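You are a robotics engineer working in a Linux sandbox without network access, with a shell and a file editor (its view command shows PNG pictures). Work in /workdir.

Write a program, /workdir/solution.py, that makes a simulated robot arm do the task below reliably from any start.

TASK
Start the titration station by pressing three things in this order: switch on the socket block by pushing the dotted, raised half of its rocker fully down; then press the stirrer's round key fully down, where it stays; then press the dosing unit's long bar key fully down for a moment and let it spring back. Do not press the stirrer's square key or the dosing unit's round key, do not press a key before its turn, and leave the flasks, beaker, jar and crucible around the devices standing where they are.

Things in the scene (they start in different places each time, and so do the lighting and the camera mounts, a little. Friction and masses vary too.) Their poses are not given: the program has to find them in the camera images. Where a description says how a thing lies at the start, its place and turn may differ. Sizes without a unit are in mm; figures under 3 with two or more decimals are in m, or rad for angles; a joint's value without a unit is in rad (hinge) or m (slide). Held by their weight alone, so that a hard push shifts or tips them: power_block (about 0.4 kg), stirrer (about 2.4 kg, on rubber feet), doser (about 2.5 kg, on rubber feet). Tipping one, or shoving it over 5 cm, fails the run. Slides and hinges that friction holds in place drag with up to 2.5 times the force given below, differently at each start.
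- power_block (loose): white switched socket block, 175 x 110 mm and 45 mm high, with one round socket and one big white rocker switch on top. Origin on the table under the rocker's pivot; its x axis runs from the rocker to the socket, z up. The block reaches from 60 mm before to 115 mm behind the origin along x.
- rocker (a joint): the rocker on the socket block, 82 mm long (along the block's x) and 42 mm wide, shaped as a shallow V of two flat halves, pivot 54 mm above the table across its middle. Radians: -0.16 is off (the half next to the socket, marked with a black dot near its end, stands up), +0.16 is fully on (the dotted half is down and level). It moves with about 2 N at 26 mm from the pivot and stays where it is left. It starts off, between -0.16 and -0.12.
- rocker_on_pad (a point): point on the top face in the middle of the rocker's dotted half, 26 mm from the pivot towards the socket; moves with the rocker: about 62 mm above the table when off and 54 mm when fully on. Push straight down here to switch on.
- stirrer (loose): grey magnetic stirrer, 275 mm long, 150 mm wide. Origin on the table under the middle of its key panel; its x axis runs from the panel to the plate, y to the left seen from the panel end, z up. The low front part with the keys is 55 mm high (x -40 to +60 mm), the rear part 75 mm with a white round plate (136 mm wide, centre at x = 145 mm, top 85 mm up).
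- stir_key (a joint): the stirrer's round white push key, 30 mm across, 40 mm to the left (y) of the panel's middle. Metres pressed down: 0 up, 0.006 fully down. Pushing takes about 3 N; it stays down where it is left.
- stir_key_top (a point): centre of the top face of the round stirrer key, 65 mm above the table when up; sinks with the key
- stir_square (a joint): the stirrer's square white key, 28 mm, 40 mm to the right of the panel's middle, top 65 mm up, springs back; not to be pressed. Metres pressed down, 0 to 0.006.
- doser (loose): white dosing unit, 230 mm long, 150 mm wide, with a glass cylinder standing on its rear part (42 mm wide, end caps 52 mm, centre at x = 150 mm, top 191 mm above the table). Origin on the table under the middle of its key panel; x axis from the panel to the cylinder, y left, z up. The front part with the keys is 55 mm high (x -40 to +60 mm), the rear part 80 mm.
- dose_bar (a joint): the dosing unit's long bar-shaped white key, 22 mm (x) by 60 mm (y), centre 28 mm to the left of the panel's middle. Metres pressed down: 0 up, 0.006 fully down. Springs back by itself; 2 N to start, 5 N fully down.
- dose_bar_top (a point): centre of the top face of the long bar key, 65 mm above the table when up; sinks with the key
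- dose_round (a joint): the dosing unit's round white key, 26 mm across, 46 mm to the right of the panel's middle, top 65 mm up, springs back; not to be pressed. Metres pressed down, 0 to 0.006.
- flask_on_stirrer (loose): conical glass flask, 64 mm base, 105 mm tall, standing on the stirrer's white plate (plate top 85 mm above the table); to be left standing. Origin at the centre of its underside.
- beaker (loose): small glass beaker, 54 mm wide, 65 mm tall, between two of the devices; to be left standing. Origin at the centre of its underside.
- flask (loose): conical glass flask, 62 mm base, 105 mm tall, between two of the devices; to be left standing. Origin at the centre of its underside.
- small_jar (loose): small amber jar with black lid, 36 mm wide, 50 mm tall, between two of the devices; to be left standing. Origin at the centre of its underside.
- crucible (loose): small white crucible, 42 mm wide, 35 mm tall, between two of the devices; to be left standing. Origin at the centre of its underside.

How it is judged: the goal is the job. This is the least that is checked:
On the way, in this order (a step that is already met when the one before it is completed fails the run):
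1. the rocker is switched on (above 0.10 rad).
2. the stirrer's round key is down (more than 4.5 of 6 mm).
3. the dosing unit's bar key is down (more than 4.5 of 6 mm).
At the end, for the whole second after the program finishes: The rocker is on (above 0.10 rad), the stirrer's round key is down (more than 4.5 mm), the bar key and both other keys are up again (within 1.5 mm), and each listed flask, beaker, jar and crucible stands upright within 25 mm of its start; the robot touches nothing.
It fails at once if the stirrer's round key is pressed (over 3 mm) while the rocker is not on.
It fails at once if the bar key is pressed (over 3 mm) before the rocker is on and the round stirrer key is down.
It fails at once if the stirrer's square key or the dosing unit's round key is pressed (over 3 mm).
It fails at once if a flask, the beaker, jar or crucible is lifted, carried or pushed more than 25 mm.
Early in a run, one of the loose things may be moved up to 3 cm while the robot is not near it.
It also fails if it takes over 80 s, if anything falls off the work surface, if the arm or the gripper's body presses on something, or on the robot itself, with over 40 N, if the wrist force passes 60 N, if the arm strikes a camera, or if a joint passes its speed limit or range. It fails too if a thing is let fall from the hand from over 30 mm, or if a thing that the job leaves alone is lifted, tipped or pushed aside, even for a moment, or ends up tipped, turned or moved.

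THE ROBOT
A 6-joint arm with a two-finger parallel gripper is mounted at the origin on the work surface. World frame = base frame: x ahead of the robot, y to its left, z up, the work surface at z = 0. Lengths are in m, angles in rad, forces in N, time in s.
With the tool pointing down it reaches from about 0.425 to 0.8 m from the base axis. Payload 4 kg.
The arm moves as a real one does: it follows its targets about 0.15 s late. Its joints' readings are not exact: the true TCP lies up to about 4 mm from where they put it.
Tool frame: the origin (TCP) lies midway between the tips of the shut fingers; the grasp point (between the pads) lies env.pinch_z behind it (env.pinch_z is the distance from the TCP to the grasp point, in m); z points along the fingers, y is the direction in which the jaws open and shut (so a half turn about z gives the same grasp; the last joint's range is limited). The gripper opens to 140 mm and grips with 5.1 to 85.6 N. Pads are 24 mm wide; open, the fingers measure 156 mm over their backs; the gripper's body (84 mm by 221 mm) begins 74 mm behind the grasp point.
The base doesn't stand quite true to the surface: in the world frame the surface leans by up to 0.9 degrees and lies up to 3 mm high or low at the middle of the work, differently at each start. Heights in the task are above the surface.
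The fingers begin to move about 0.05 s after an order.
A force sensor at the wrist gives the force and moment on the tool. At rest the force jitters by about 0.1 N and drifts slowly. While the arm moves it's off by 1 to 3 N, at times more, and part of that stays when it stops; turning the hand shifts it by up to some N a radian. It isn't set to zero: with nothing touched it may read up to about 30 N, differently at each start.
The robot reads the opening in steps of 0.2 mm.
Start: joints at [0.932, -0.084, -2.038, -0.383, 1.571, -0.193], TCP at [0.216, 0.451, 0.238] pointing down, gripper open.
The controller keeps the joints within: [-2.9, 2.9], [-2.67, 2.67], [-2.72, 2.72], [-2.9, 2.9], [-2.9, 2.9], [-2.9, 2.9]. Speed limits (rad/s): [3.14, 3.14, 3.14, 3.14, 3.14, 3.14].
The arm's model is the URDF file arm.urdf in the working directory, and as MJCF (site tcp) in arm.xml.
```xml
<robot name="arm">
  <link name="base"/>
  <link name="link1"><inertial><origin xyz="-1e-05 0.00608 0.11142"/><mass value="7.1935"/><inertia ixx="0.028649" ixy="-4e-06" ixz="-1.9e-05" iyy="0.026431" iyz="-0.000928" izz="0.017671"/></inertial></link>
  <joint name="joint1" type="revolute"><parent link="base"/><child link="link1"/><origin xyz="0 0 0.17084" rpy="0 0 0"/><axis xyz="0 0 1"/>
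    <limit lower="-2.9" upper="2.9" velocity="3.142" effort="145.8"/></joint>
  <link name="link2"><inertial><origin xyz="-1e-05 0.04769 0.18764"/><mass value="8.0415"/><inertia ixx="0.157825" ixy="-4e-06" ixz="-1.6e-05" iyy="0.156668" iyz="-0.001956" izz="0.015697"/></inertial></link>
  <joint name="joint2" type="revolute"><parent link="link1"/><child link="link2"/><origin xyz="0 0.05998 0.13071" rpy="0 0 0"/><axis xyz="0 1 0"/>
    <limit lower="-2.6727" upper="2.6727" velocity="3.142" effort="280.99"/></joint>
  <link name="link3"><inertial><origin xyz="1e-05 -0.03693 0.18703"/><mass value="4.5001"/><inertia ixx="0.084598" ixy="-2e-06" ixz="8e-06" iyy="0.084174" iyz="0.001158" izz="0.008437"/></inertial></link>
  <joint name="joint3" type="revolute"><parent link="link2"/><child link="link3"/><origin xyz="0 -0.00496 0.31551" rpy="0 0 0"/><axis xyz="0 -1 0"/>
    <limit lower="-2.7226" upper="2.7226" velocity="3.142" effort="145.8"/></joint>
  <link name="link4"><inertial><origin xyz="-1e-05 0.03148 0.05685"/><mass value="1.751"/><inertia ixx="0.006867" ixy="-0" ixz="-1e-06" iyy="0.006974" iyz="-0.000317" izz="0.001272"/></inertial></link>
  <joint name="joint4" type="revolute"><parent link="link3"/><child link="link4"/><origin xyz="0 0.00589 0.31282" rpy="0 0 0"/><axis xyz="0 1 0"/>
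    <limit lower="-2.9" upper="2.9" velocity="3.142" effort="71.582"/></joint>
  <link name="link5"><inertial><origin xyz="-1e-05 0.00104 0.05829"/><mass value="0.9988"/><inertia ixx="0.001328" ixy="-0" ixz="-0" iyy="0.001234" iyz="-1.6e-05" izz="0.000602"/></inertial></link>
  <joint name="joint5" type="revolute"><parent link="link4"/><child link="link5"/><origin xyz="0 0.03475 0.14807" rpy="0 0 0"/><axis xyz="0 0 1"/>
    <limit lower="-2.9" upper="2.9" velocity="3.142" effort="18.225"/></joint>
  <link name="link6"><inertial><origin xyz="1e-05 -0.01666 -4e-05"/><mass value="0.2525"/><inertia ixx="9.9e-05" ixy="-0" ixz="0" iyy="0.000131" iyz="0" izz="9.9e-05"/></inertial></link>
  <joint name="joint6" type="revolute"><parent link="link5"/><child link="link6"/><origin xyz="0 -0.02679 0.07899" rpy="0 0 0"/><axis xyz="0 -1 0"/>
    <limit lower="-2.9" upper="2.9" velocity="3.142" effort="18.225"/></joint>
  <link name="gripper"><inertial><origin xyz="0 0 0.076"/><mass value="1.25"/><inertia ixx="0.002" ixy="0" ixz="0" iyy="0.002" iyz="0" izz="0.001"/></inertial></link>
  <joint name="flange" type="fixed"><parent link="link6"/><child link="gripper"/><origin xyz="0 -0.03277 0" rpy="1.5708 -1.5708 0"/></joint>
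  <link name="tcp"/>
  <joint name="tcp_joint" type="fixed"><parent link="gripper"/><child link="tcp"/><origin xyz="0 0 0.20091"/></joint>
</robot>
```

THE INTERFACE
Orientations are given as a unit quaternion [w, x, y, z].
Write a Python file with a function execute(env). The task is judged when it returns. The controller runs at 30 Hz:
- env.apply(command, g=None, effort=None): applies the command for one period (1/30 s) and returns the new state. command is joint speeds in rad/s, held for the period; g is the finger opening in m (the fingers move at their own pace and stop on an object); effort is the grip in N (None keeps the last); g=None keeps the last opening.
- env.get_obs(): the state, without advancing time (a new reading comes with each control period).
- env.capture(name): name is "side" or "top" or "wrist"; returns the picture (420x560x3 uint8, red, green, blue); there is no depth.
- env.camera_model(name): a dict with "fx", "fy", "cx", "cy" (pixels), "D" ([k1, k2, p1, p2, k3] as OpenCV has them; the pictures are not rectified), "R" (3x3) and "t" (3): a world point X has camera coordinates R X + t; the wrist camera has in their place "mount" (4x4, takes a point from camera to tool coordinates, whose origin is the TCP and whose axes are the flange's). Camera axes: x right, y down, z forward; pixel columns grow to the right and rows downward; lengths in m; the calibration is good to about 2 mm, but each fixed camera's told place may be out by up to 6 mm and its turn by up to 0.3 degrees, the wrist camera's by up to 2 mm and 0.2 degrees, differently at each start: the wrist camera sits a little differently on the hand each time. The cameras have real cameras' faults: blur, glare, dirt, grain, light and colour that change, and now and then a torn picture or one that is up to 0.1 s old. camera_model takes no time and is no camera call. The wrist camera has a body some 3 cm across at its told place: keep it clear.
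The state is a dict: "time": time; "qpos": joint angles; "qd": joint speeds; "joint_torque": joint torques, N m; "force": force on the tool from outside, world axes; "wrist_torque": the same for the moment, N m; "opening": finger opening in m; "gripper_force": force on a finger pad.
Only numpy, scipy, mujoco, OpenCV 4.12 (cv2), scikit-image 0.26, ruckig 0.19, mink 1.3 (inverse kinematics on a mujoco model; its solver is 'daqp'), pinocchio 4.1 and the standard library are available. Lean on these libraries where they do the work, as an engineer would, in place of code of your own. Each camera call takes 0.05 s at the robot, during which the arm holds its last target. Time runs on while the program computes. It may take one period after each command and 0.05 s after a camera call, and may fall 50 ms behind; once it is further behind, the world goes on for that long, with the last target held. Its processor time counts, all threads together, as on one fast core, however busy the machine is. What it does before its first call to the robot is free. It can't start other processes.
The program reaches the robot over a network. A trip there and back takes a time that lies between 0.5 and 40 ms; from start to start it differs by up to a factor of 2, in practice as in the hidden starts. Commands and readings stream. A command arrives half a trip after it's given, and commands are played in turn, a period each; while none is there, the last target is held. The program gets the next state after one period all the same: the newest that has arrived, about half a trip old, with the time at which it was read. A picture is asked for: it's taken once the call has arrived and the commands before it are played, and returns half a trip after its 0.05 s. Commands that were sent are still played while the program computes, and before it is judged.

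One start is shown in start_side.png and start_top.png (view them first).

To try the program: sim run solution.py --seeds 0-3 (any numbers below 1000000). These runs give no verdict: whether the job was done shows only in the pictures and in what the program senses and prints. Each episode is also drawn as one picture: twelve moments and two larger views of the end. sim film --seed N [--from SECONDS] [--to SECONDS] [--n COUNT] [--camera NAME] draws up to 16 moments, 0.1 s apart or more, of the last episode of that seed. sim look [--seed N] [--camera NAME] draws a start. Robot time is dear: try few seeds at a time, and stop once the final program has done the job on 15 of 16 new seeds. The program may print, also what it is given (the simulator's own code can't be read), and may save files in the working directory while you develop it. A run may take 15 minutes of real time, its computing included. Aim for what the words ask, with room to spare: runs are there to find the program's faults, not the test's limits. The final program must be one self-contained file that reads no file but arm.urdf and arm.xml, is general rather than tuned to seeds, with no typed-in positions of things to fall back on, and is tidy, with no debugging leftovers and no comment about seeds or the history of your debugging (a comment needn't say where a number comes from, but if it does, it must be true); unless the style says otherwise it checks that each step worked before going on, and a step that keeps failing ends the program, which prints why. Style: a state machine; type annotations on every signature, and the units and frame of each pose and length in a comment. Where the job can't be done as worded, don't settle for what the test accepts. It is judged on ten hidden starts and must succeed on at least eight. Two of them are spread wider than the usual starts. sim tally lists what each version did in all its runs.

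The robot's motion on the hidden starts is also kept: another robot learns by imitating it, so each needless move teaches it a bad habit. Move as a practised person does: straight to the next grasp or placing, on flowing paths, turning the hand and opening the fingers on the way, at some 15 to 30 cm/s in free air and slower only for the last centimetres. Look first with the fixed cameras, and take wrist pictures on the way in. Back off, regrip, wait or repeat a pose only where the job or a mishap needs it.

View /workdir/start_side.png

View /workdir/start_top.png

```bash
cd /workdir; ls -la; cat arm.xml; sim --help; nproc; python -V
```

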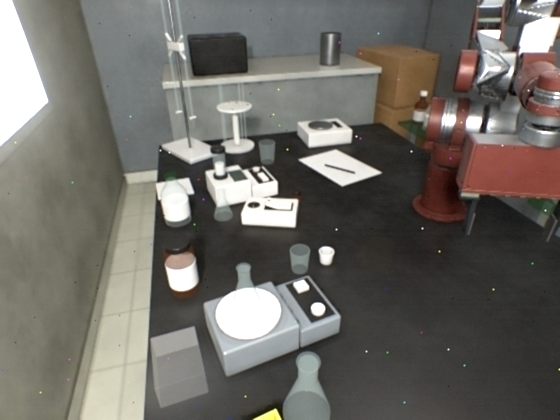

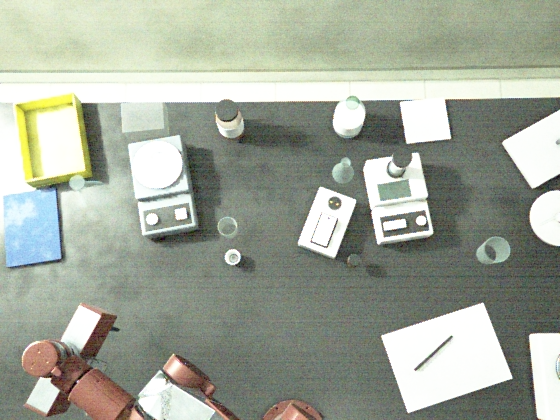

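```text
total 696
drwxr-xr-x  3 agent agent   4096 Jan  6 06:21 .
drwxr-xr-x 23 root  root    4096 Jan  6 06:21 ..
-rw-r--r--  1 agent agent   3069 Jan  1  1970 arm.urdf
-rw-r--r--  1 agent agent   2104 Jan  1  1970 arm.xml
drwxr-xr-x  2 agent agent   4096 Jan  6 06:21 pics
-rw-r--r--  1 agent agent 284045 Jan  1  1970 start_side.png
-rw-r--r--  1 agent agent 404549 Jan  1  1970 start_top.png
<mujoco model="arm">
  <compiler angle="radian" eulerseq="XYZ"/>
  <worldbody>
    <body name="link1" pos="0 0 0.17084" euler="0 0 0">
      <joint name="joint1" axis="0 0 1" range="-2.9 2.9" armature="2.16"/>
      <inertial pos="-1e-05 0.00608 0.11142" mass="7.1935" fullinertia="0.028649 0.026431 0.017671 -4e-06 -1.9e-05 -0.000928"/>
      <body name="link2" pos="0 0.05998 0.13071" euler="0 0 0">
        <joint name="joint2" axis="0 1 0" range="-2.6727 2.6727" armature="5.34"/>
        <inertial pos="-1e-05 0.04769 0.18764" mass="8.0415" fullinertia="0.157825 0.156668 0.015697 -4e-06 -1.6e-05 -0.001956"/>
        <body name="link3" pos="0 -0.00496 0.31551" euler="0 0 0">
          <joint name="joint3" axis="0 -1 0" range="-2.7226 2.7226" armature="1.9"/>
          <inertial pos="1e-05 -0.03693 0.18703" mass="4.5001" fullinertia="0.084598 0.084174 0.008437 -2e-06 8e-06 0.001158"/>
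          <body name="link4" pos="0 0.00589 0.31282" euler="0 0 0">
            <joint name="joint4" axis="0 1 0" range="-2.9 2.9" armature="0.581"/>
            <inertial pos="-1e-05 0.03148 0.05685" mass="1.751" fullinertia="0.006867 0.006974 0.001272 -0 -1e-06 -0.000317"/>
            <body name="link5" pos="0 0.03475 0.14807" euler="0 0 0">
              <joint name="joint5" axis="0 0 1" range="-2.9 2.9" armature="0.115"/>
              <inertial pos="-1e-05 0.00104 0.05829" mass="0.9988" fullinertia="0.001328 0.001234 0.000602 -0 -0 -1.6e-05"/>
              <body name="link6" pos="0 -0.02679 0.07899" euler="0 0 0">
                <joint name="joint6" axis="0 -1 0" range="-2.9 2.9" armature="0.103"/>
                <inertial pos="1e-05 -0.01666 -4e-05" mass="0.2525" fullinertia="9.9e-05 0.000131 9.9e-05 -0 0 0"/>
                <body name="gripper" pos="0 -0.03277 0" euler="1.5708 -1.5708 0">
                  <inertial pos="0 0 0.076" mass="1.25" diaginertia="0.002 0.002 0.001"/>
                  <site name="tcp" pos="0 0 0.20091"/>
                </body>
              </body>
            </body>
          </body>
        </body>
      </body>
    </body>
  </worldbody>
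</mujoco>usage: sim [-h] {run,look,film,tally} ...

positional arguments:
  {run,look,film,tally}

options:
  -h, --help            show this help message and exit
4
Python 3.13.15
```

```bash
cd /workdir; for c in run look film tally; do sim $c --help; done; ls pics; for s in 0 1 2 3 4 5; do sim look --seed $s --camera top; done; ls pics
```

```text
usage: sim run [-h] [--seeds SEEDS] [--film] program

positional arguments:
  program

options:
  -h, --help     show this help message and exit
  --seeds SEEDS
  --film
usage: sim look [-h] [--seed SEED] [--camera CAMERA]

options:
  -h, --help       show this help message and exit
  --seed SEED
  --camera CAMERA
usage: sim film [-h] [--seed SEED] [--from START] [--to STOP] [--n N]
                [--camera CAMERA]

options:
  -h, --help       show this help message and exit
  --seed SEED
  --from START
  --to STOP
  --n N
  --camera CAMERA
usage: sim tally [-h] [program]

positional arguments:
  program

options:
  -h, --help  show this help message and exit
picture: /workdir/pics/look_1.png
picture: /workdir/pics/look_2.png
picture: /workdir/pics/look_3.png
picture: /workdir/pics/look_4.png
picture: /workdir/pics/look_5.png
picture: /workdir/pics/look_6.png
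look_1.png
look_2.png
look_3.png
look_4.png
look_5.png
look_6.png
```

```bash
cd /workdir; for s in 6 7 8 9 10 11; do sim look --seed $s --camera top; done; python -c "
import cv2,numpy as np
I=[cv2.imread(f'pics/look_{i}.png') for i in range(1,13)]
print(I[0].shape)
cv2.imwrite('m.png',np.vstack([np.hstack(I[i:i+3]) for i in range(0,12,3)]))"
```

View /workdir/m.png

```text
picture: /workdir/pics/look_7.png
picture: /workdir/pics/look_8.png
picture: /workdir/pics/look_9.png
picture: /workdir/pics/look_10.png
picture: /workdir/pics/look_11.png
picture: /workdir/pics/look_12.png
(420, 560, 3)
```

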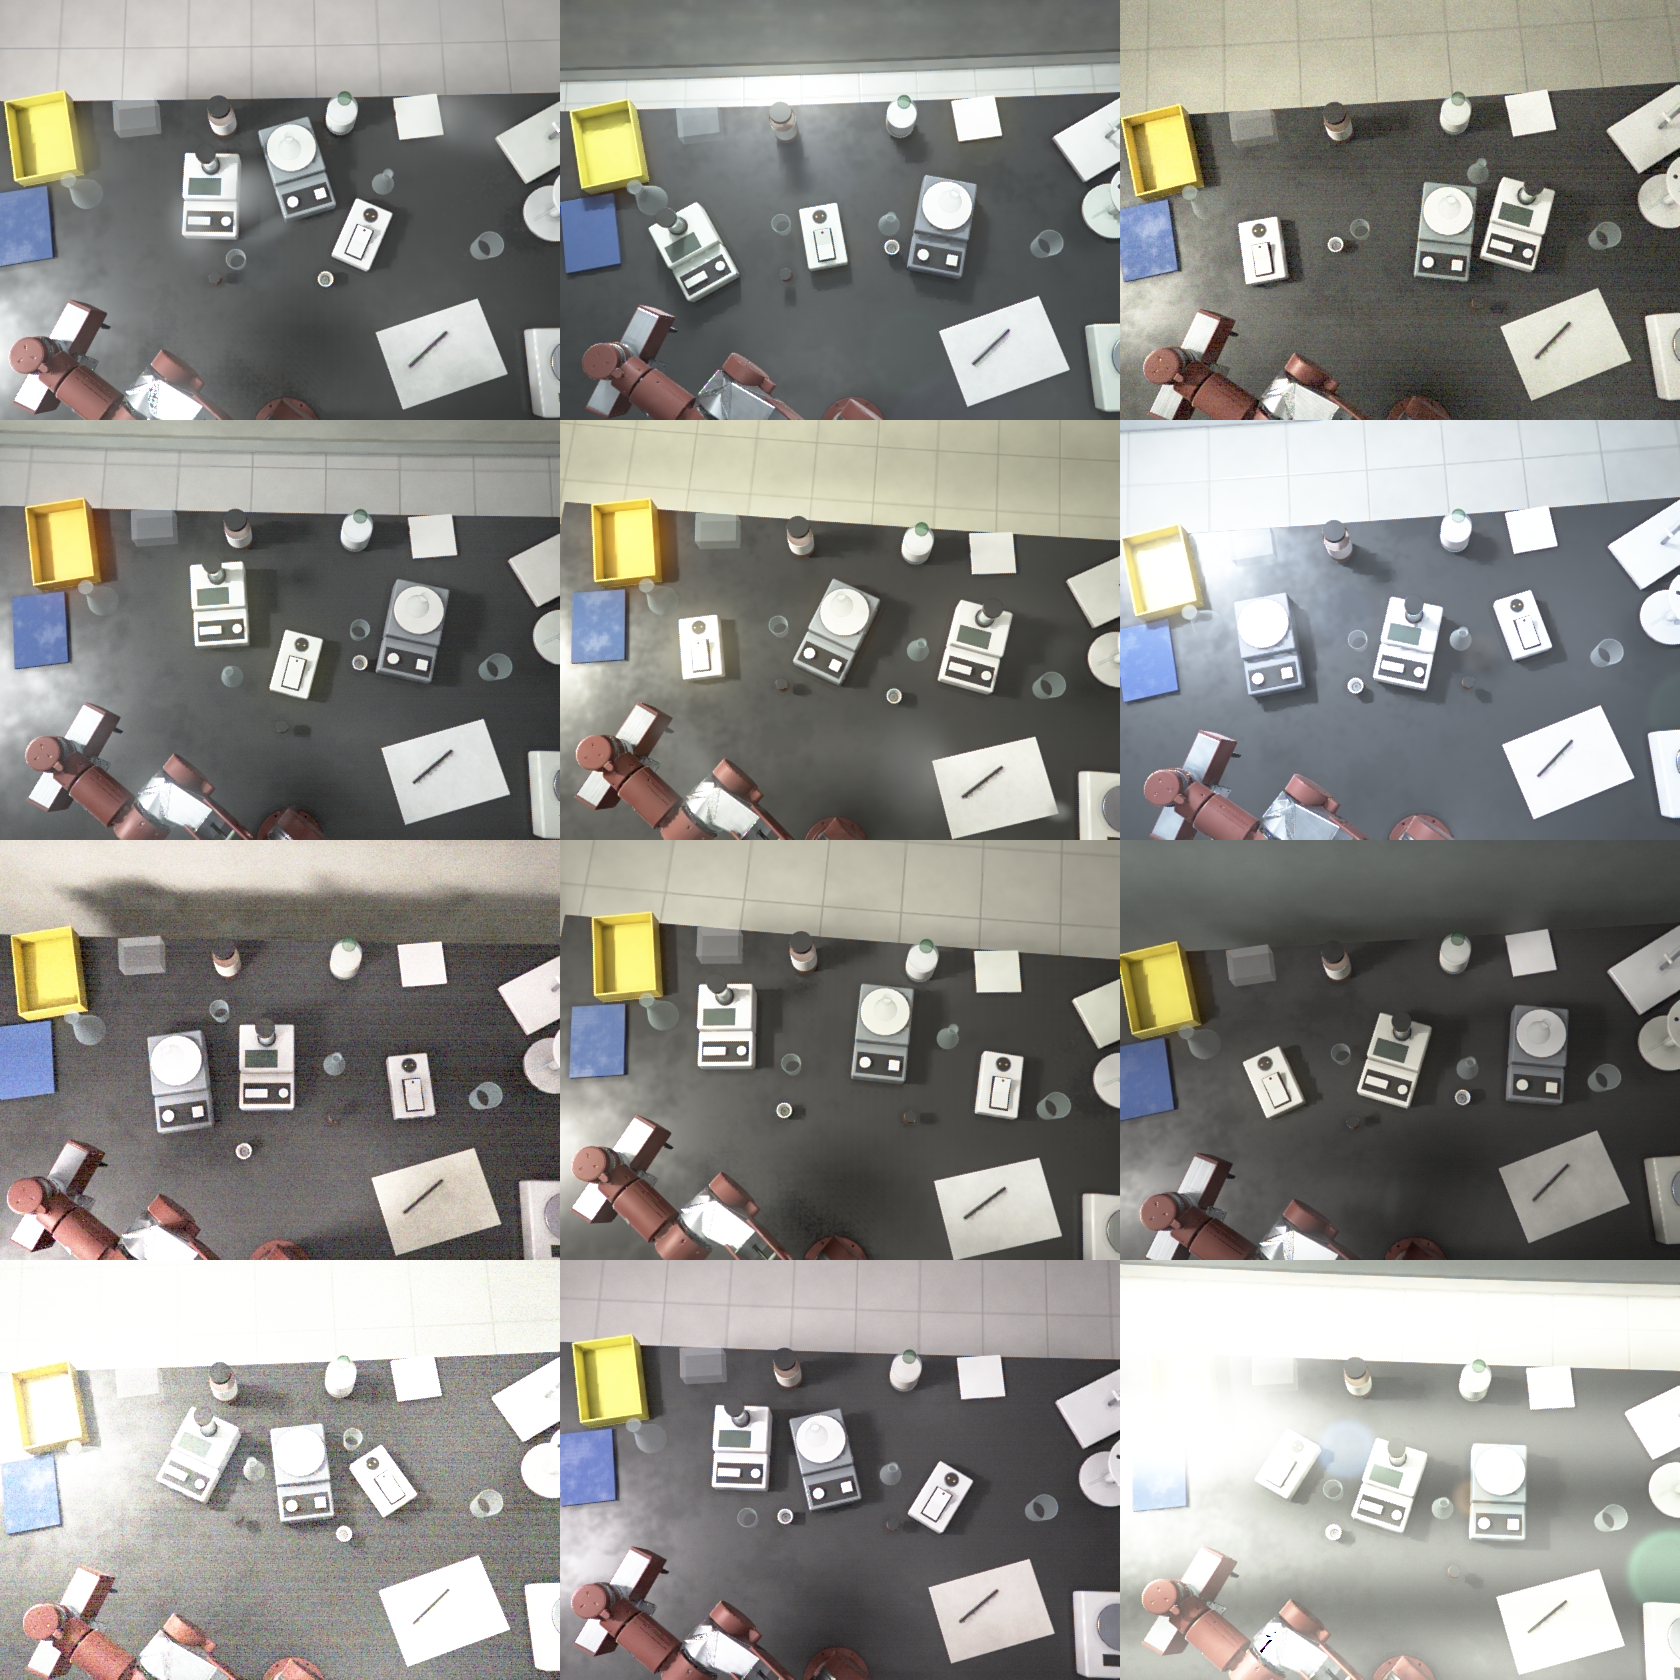

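```bash
cd /workdir; mkdir -p dev data; cat > dev/probe.py <<'E'
import numpy as np, pickle, time
def execute(env):
    o=env.get_obs(); print(o, env.pinch_z)
    d={}
    for n in ['top','side','wrist']:
        m=env.camera_model(n); print(n,m)
        d[n]=(m,[env.capture(n) for i in range(3)])
        print(env.get_obs()['time'])
    d['obs']=o
    pickle.dump(d,open(f'data/probe_{time.time():.2f}.pkl','wb'))
E
sim run dev/probe.py --seeds 0; ls data pics
```

```text
seed 0: ran (1.76 s)
  peaks (forces smoothed over 0.04 s; joint_speed as a share of its limit): {'wrist_N': 0.08, 'joint_speed': 0.0}
  printed:
    {'time': 0.0, 'qpos': array([ 0.93252574, -0.08378597, -2.04717238, -0.37864608,  1.57084418,
           -0.19253147]), 'qd': array([-9.41486693e-04,  1.27857821e-04, -2.77851299e-04, -5.66529486e-04,
           -1.88150658e-03, -9.82904017e-05]), 'joint_torque': array([-1.34743084e-02, -2.61712625e+01,  2.56595137e+01, -6.07408909e+00,
           -1.61196151e-02,  1.04448008e-02]), 'force': array([  4.09775234,   7.83423513, -13.11968686]), 'wrist_torque': array([ 0.18968126, -0.24051141, -0.08330905]), 'gripper_force': 0.0, 'opening': 0.140399} 0.0115
    top {'fx': 579.4250000000001, 'fy': 579.4250000000001, 'cx': 294.9875, 'cy': 224.90000000000003, 'D': array([0.0486, 0.    , 0.    , 0.    , 0.    ]), 'R': array([[-0.02034159, -0.99973738, -0.01055448],
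           [-0.97724485,  0.02211108, -0.21095876],
           [ 0.21113672,  0.00602308, -0.97743798]]), 't': array([-0.02004597,  0.5525475 ,  1.53430752])}
    0.15
    side {'fx': 373.2633333333334, 'fy': 373.2633333333334, 'cx': 279.5, 'cy': 209.5, 'D': array([-0.05,  0.06,  0.  ,  0.  ,  0.  ]), 'R': array([[-0.9727927 ,  0.23075091,  0.02069731],
           [ 0.09815128,  0.49140413, -0.86538333],
           [-0.20985874, -0.83980712, -0.50068284]]), 't': array([0.54026575, 0.02982263, 1.27302523])}
    0.3083
    wrist {'fx': 378.34999999999997, 'fy': 378.175, 'cx': 280.375, 'cy': 209.85, 'D': array([-0.028 ,  0.0185,  0.    ,  0.    ,  0.    ]), 'mount': array([[-8.29192970e-04, -9.65413343e-01, -2.60722822e-01,
             7.78806674e-02],
           [ 9.99999600e-01, -8.87550452e-04,  1.06091250e-04,
            -1.54812866e-02],
           [-3.33826567e-04, -2.60722630e-01,  9.65413693e-01,
            -1.80743936e-01],
           [ 0.00000000e+00,  0.00000000e+00,  0.00000000e+00,
             1.00000000e+00]])}
    0.4583
1 run
data:
probe_1799216598.63.pkl

pics:
look_1.png
look_10.png
look_11.png
look_12.png
look_2.png
look_3.png
look_4.png
look_5.png
look_6.png
look_7.png
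look_8.png
look_9.png
```

```bash
cd /workdir; cat > dev/v.py <<'E'
import pickle,glob,cv2,numpy as np,mujoco
d=pickle.load(open(glob.glob('data/probe*')[0],'rb'))
cv2.imwrite('m.png',np.vstack([np.hstack(d[n][1]) for n in ['top','side','wrist']])[...,::-1])
m=mujoco.MjModel.from_xml_path('arm.xml');D=mujoco.MjData(m);D.qpos[:]=d['obs']['qpos'];mujoco.mj_forward(m,D);print(D.site_xpos,D.site_xmat.reshape(3,3))
for n in['top','side']:
    c=d[n][0];print(-c['R'].T@c['t'])
E
python dev/v.py
```

View /workdir/m.png

```text
[[0.21273808 0.44734081 0.23266296]] [[ 0.43107143  0.90227917 -0.00834942]
 [ 0.90221415 -0.43114372 -0.01116836]
 [-0.01367678 -0.00271861 -0.99990277]]
[ 0.21561776 -0.04149938  1.6160436 ]
[0.78979491 0.92977387 0.65200785]
```

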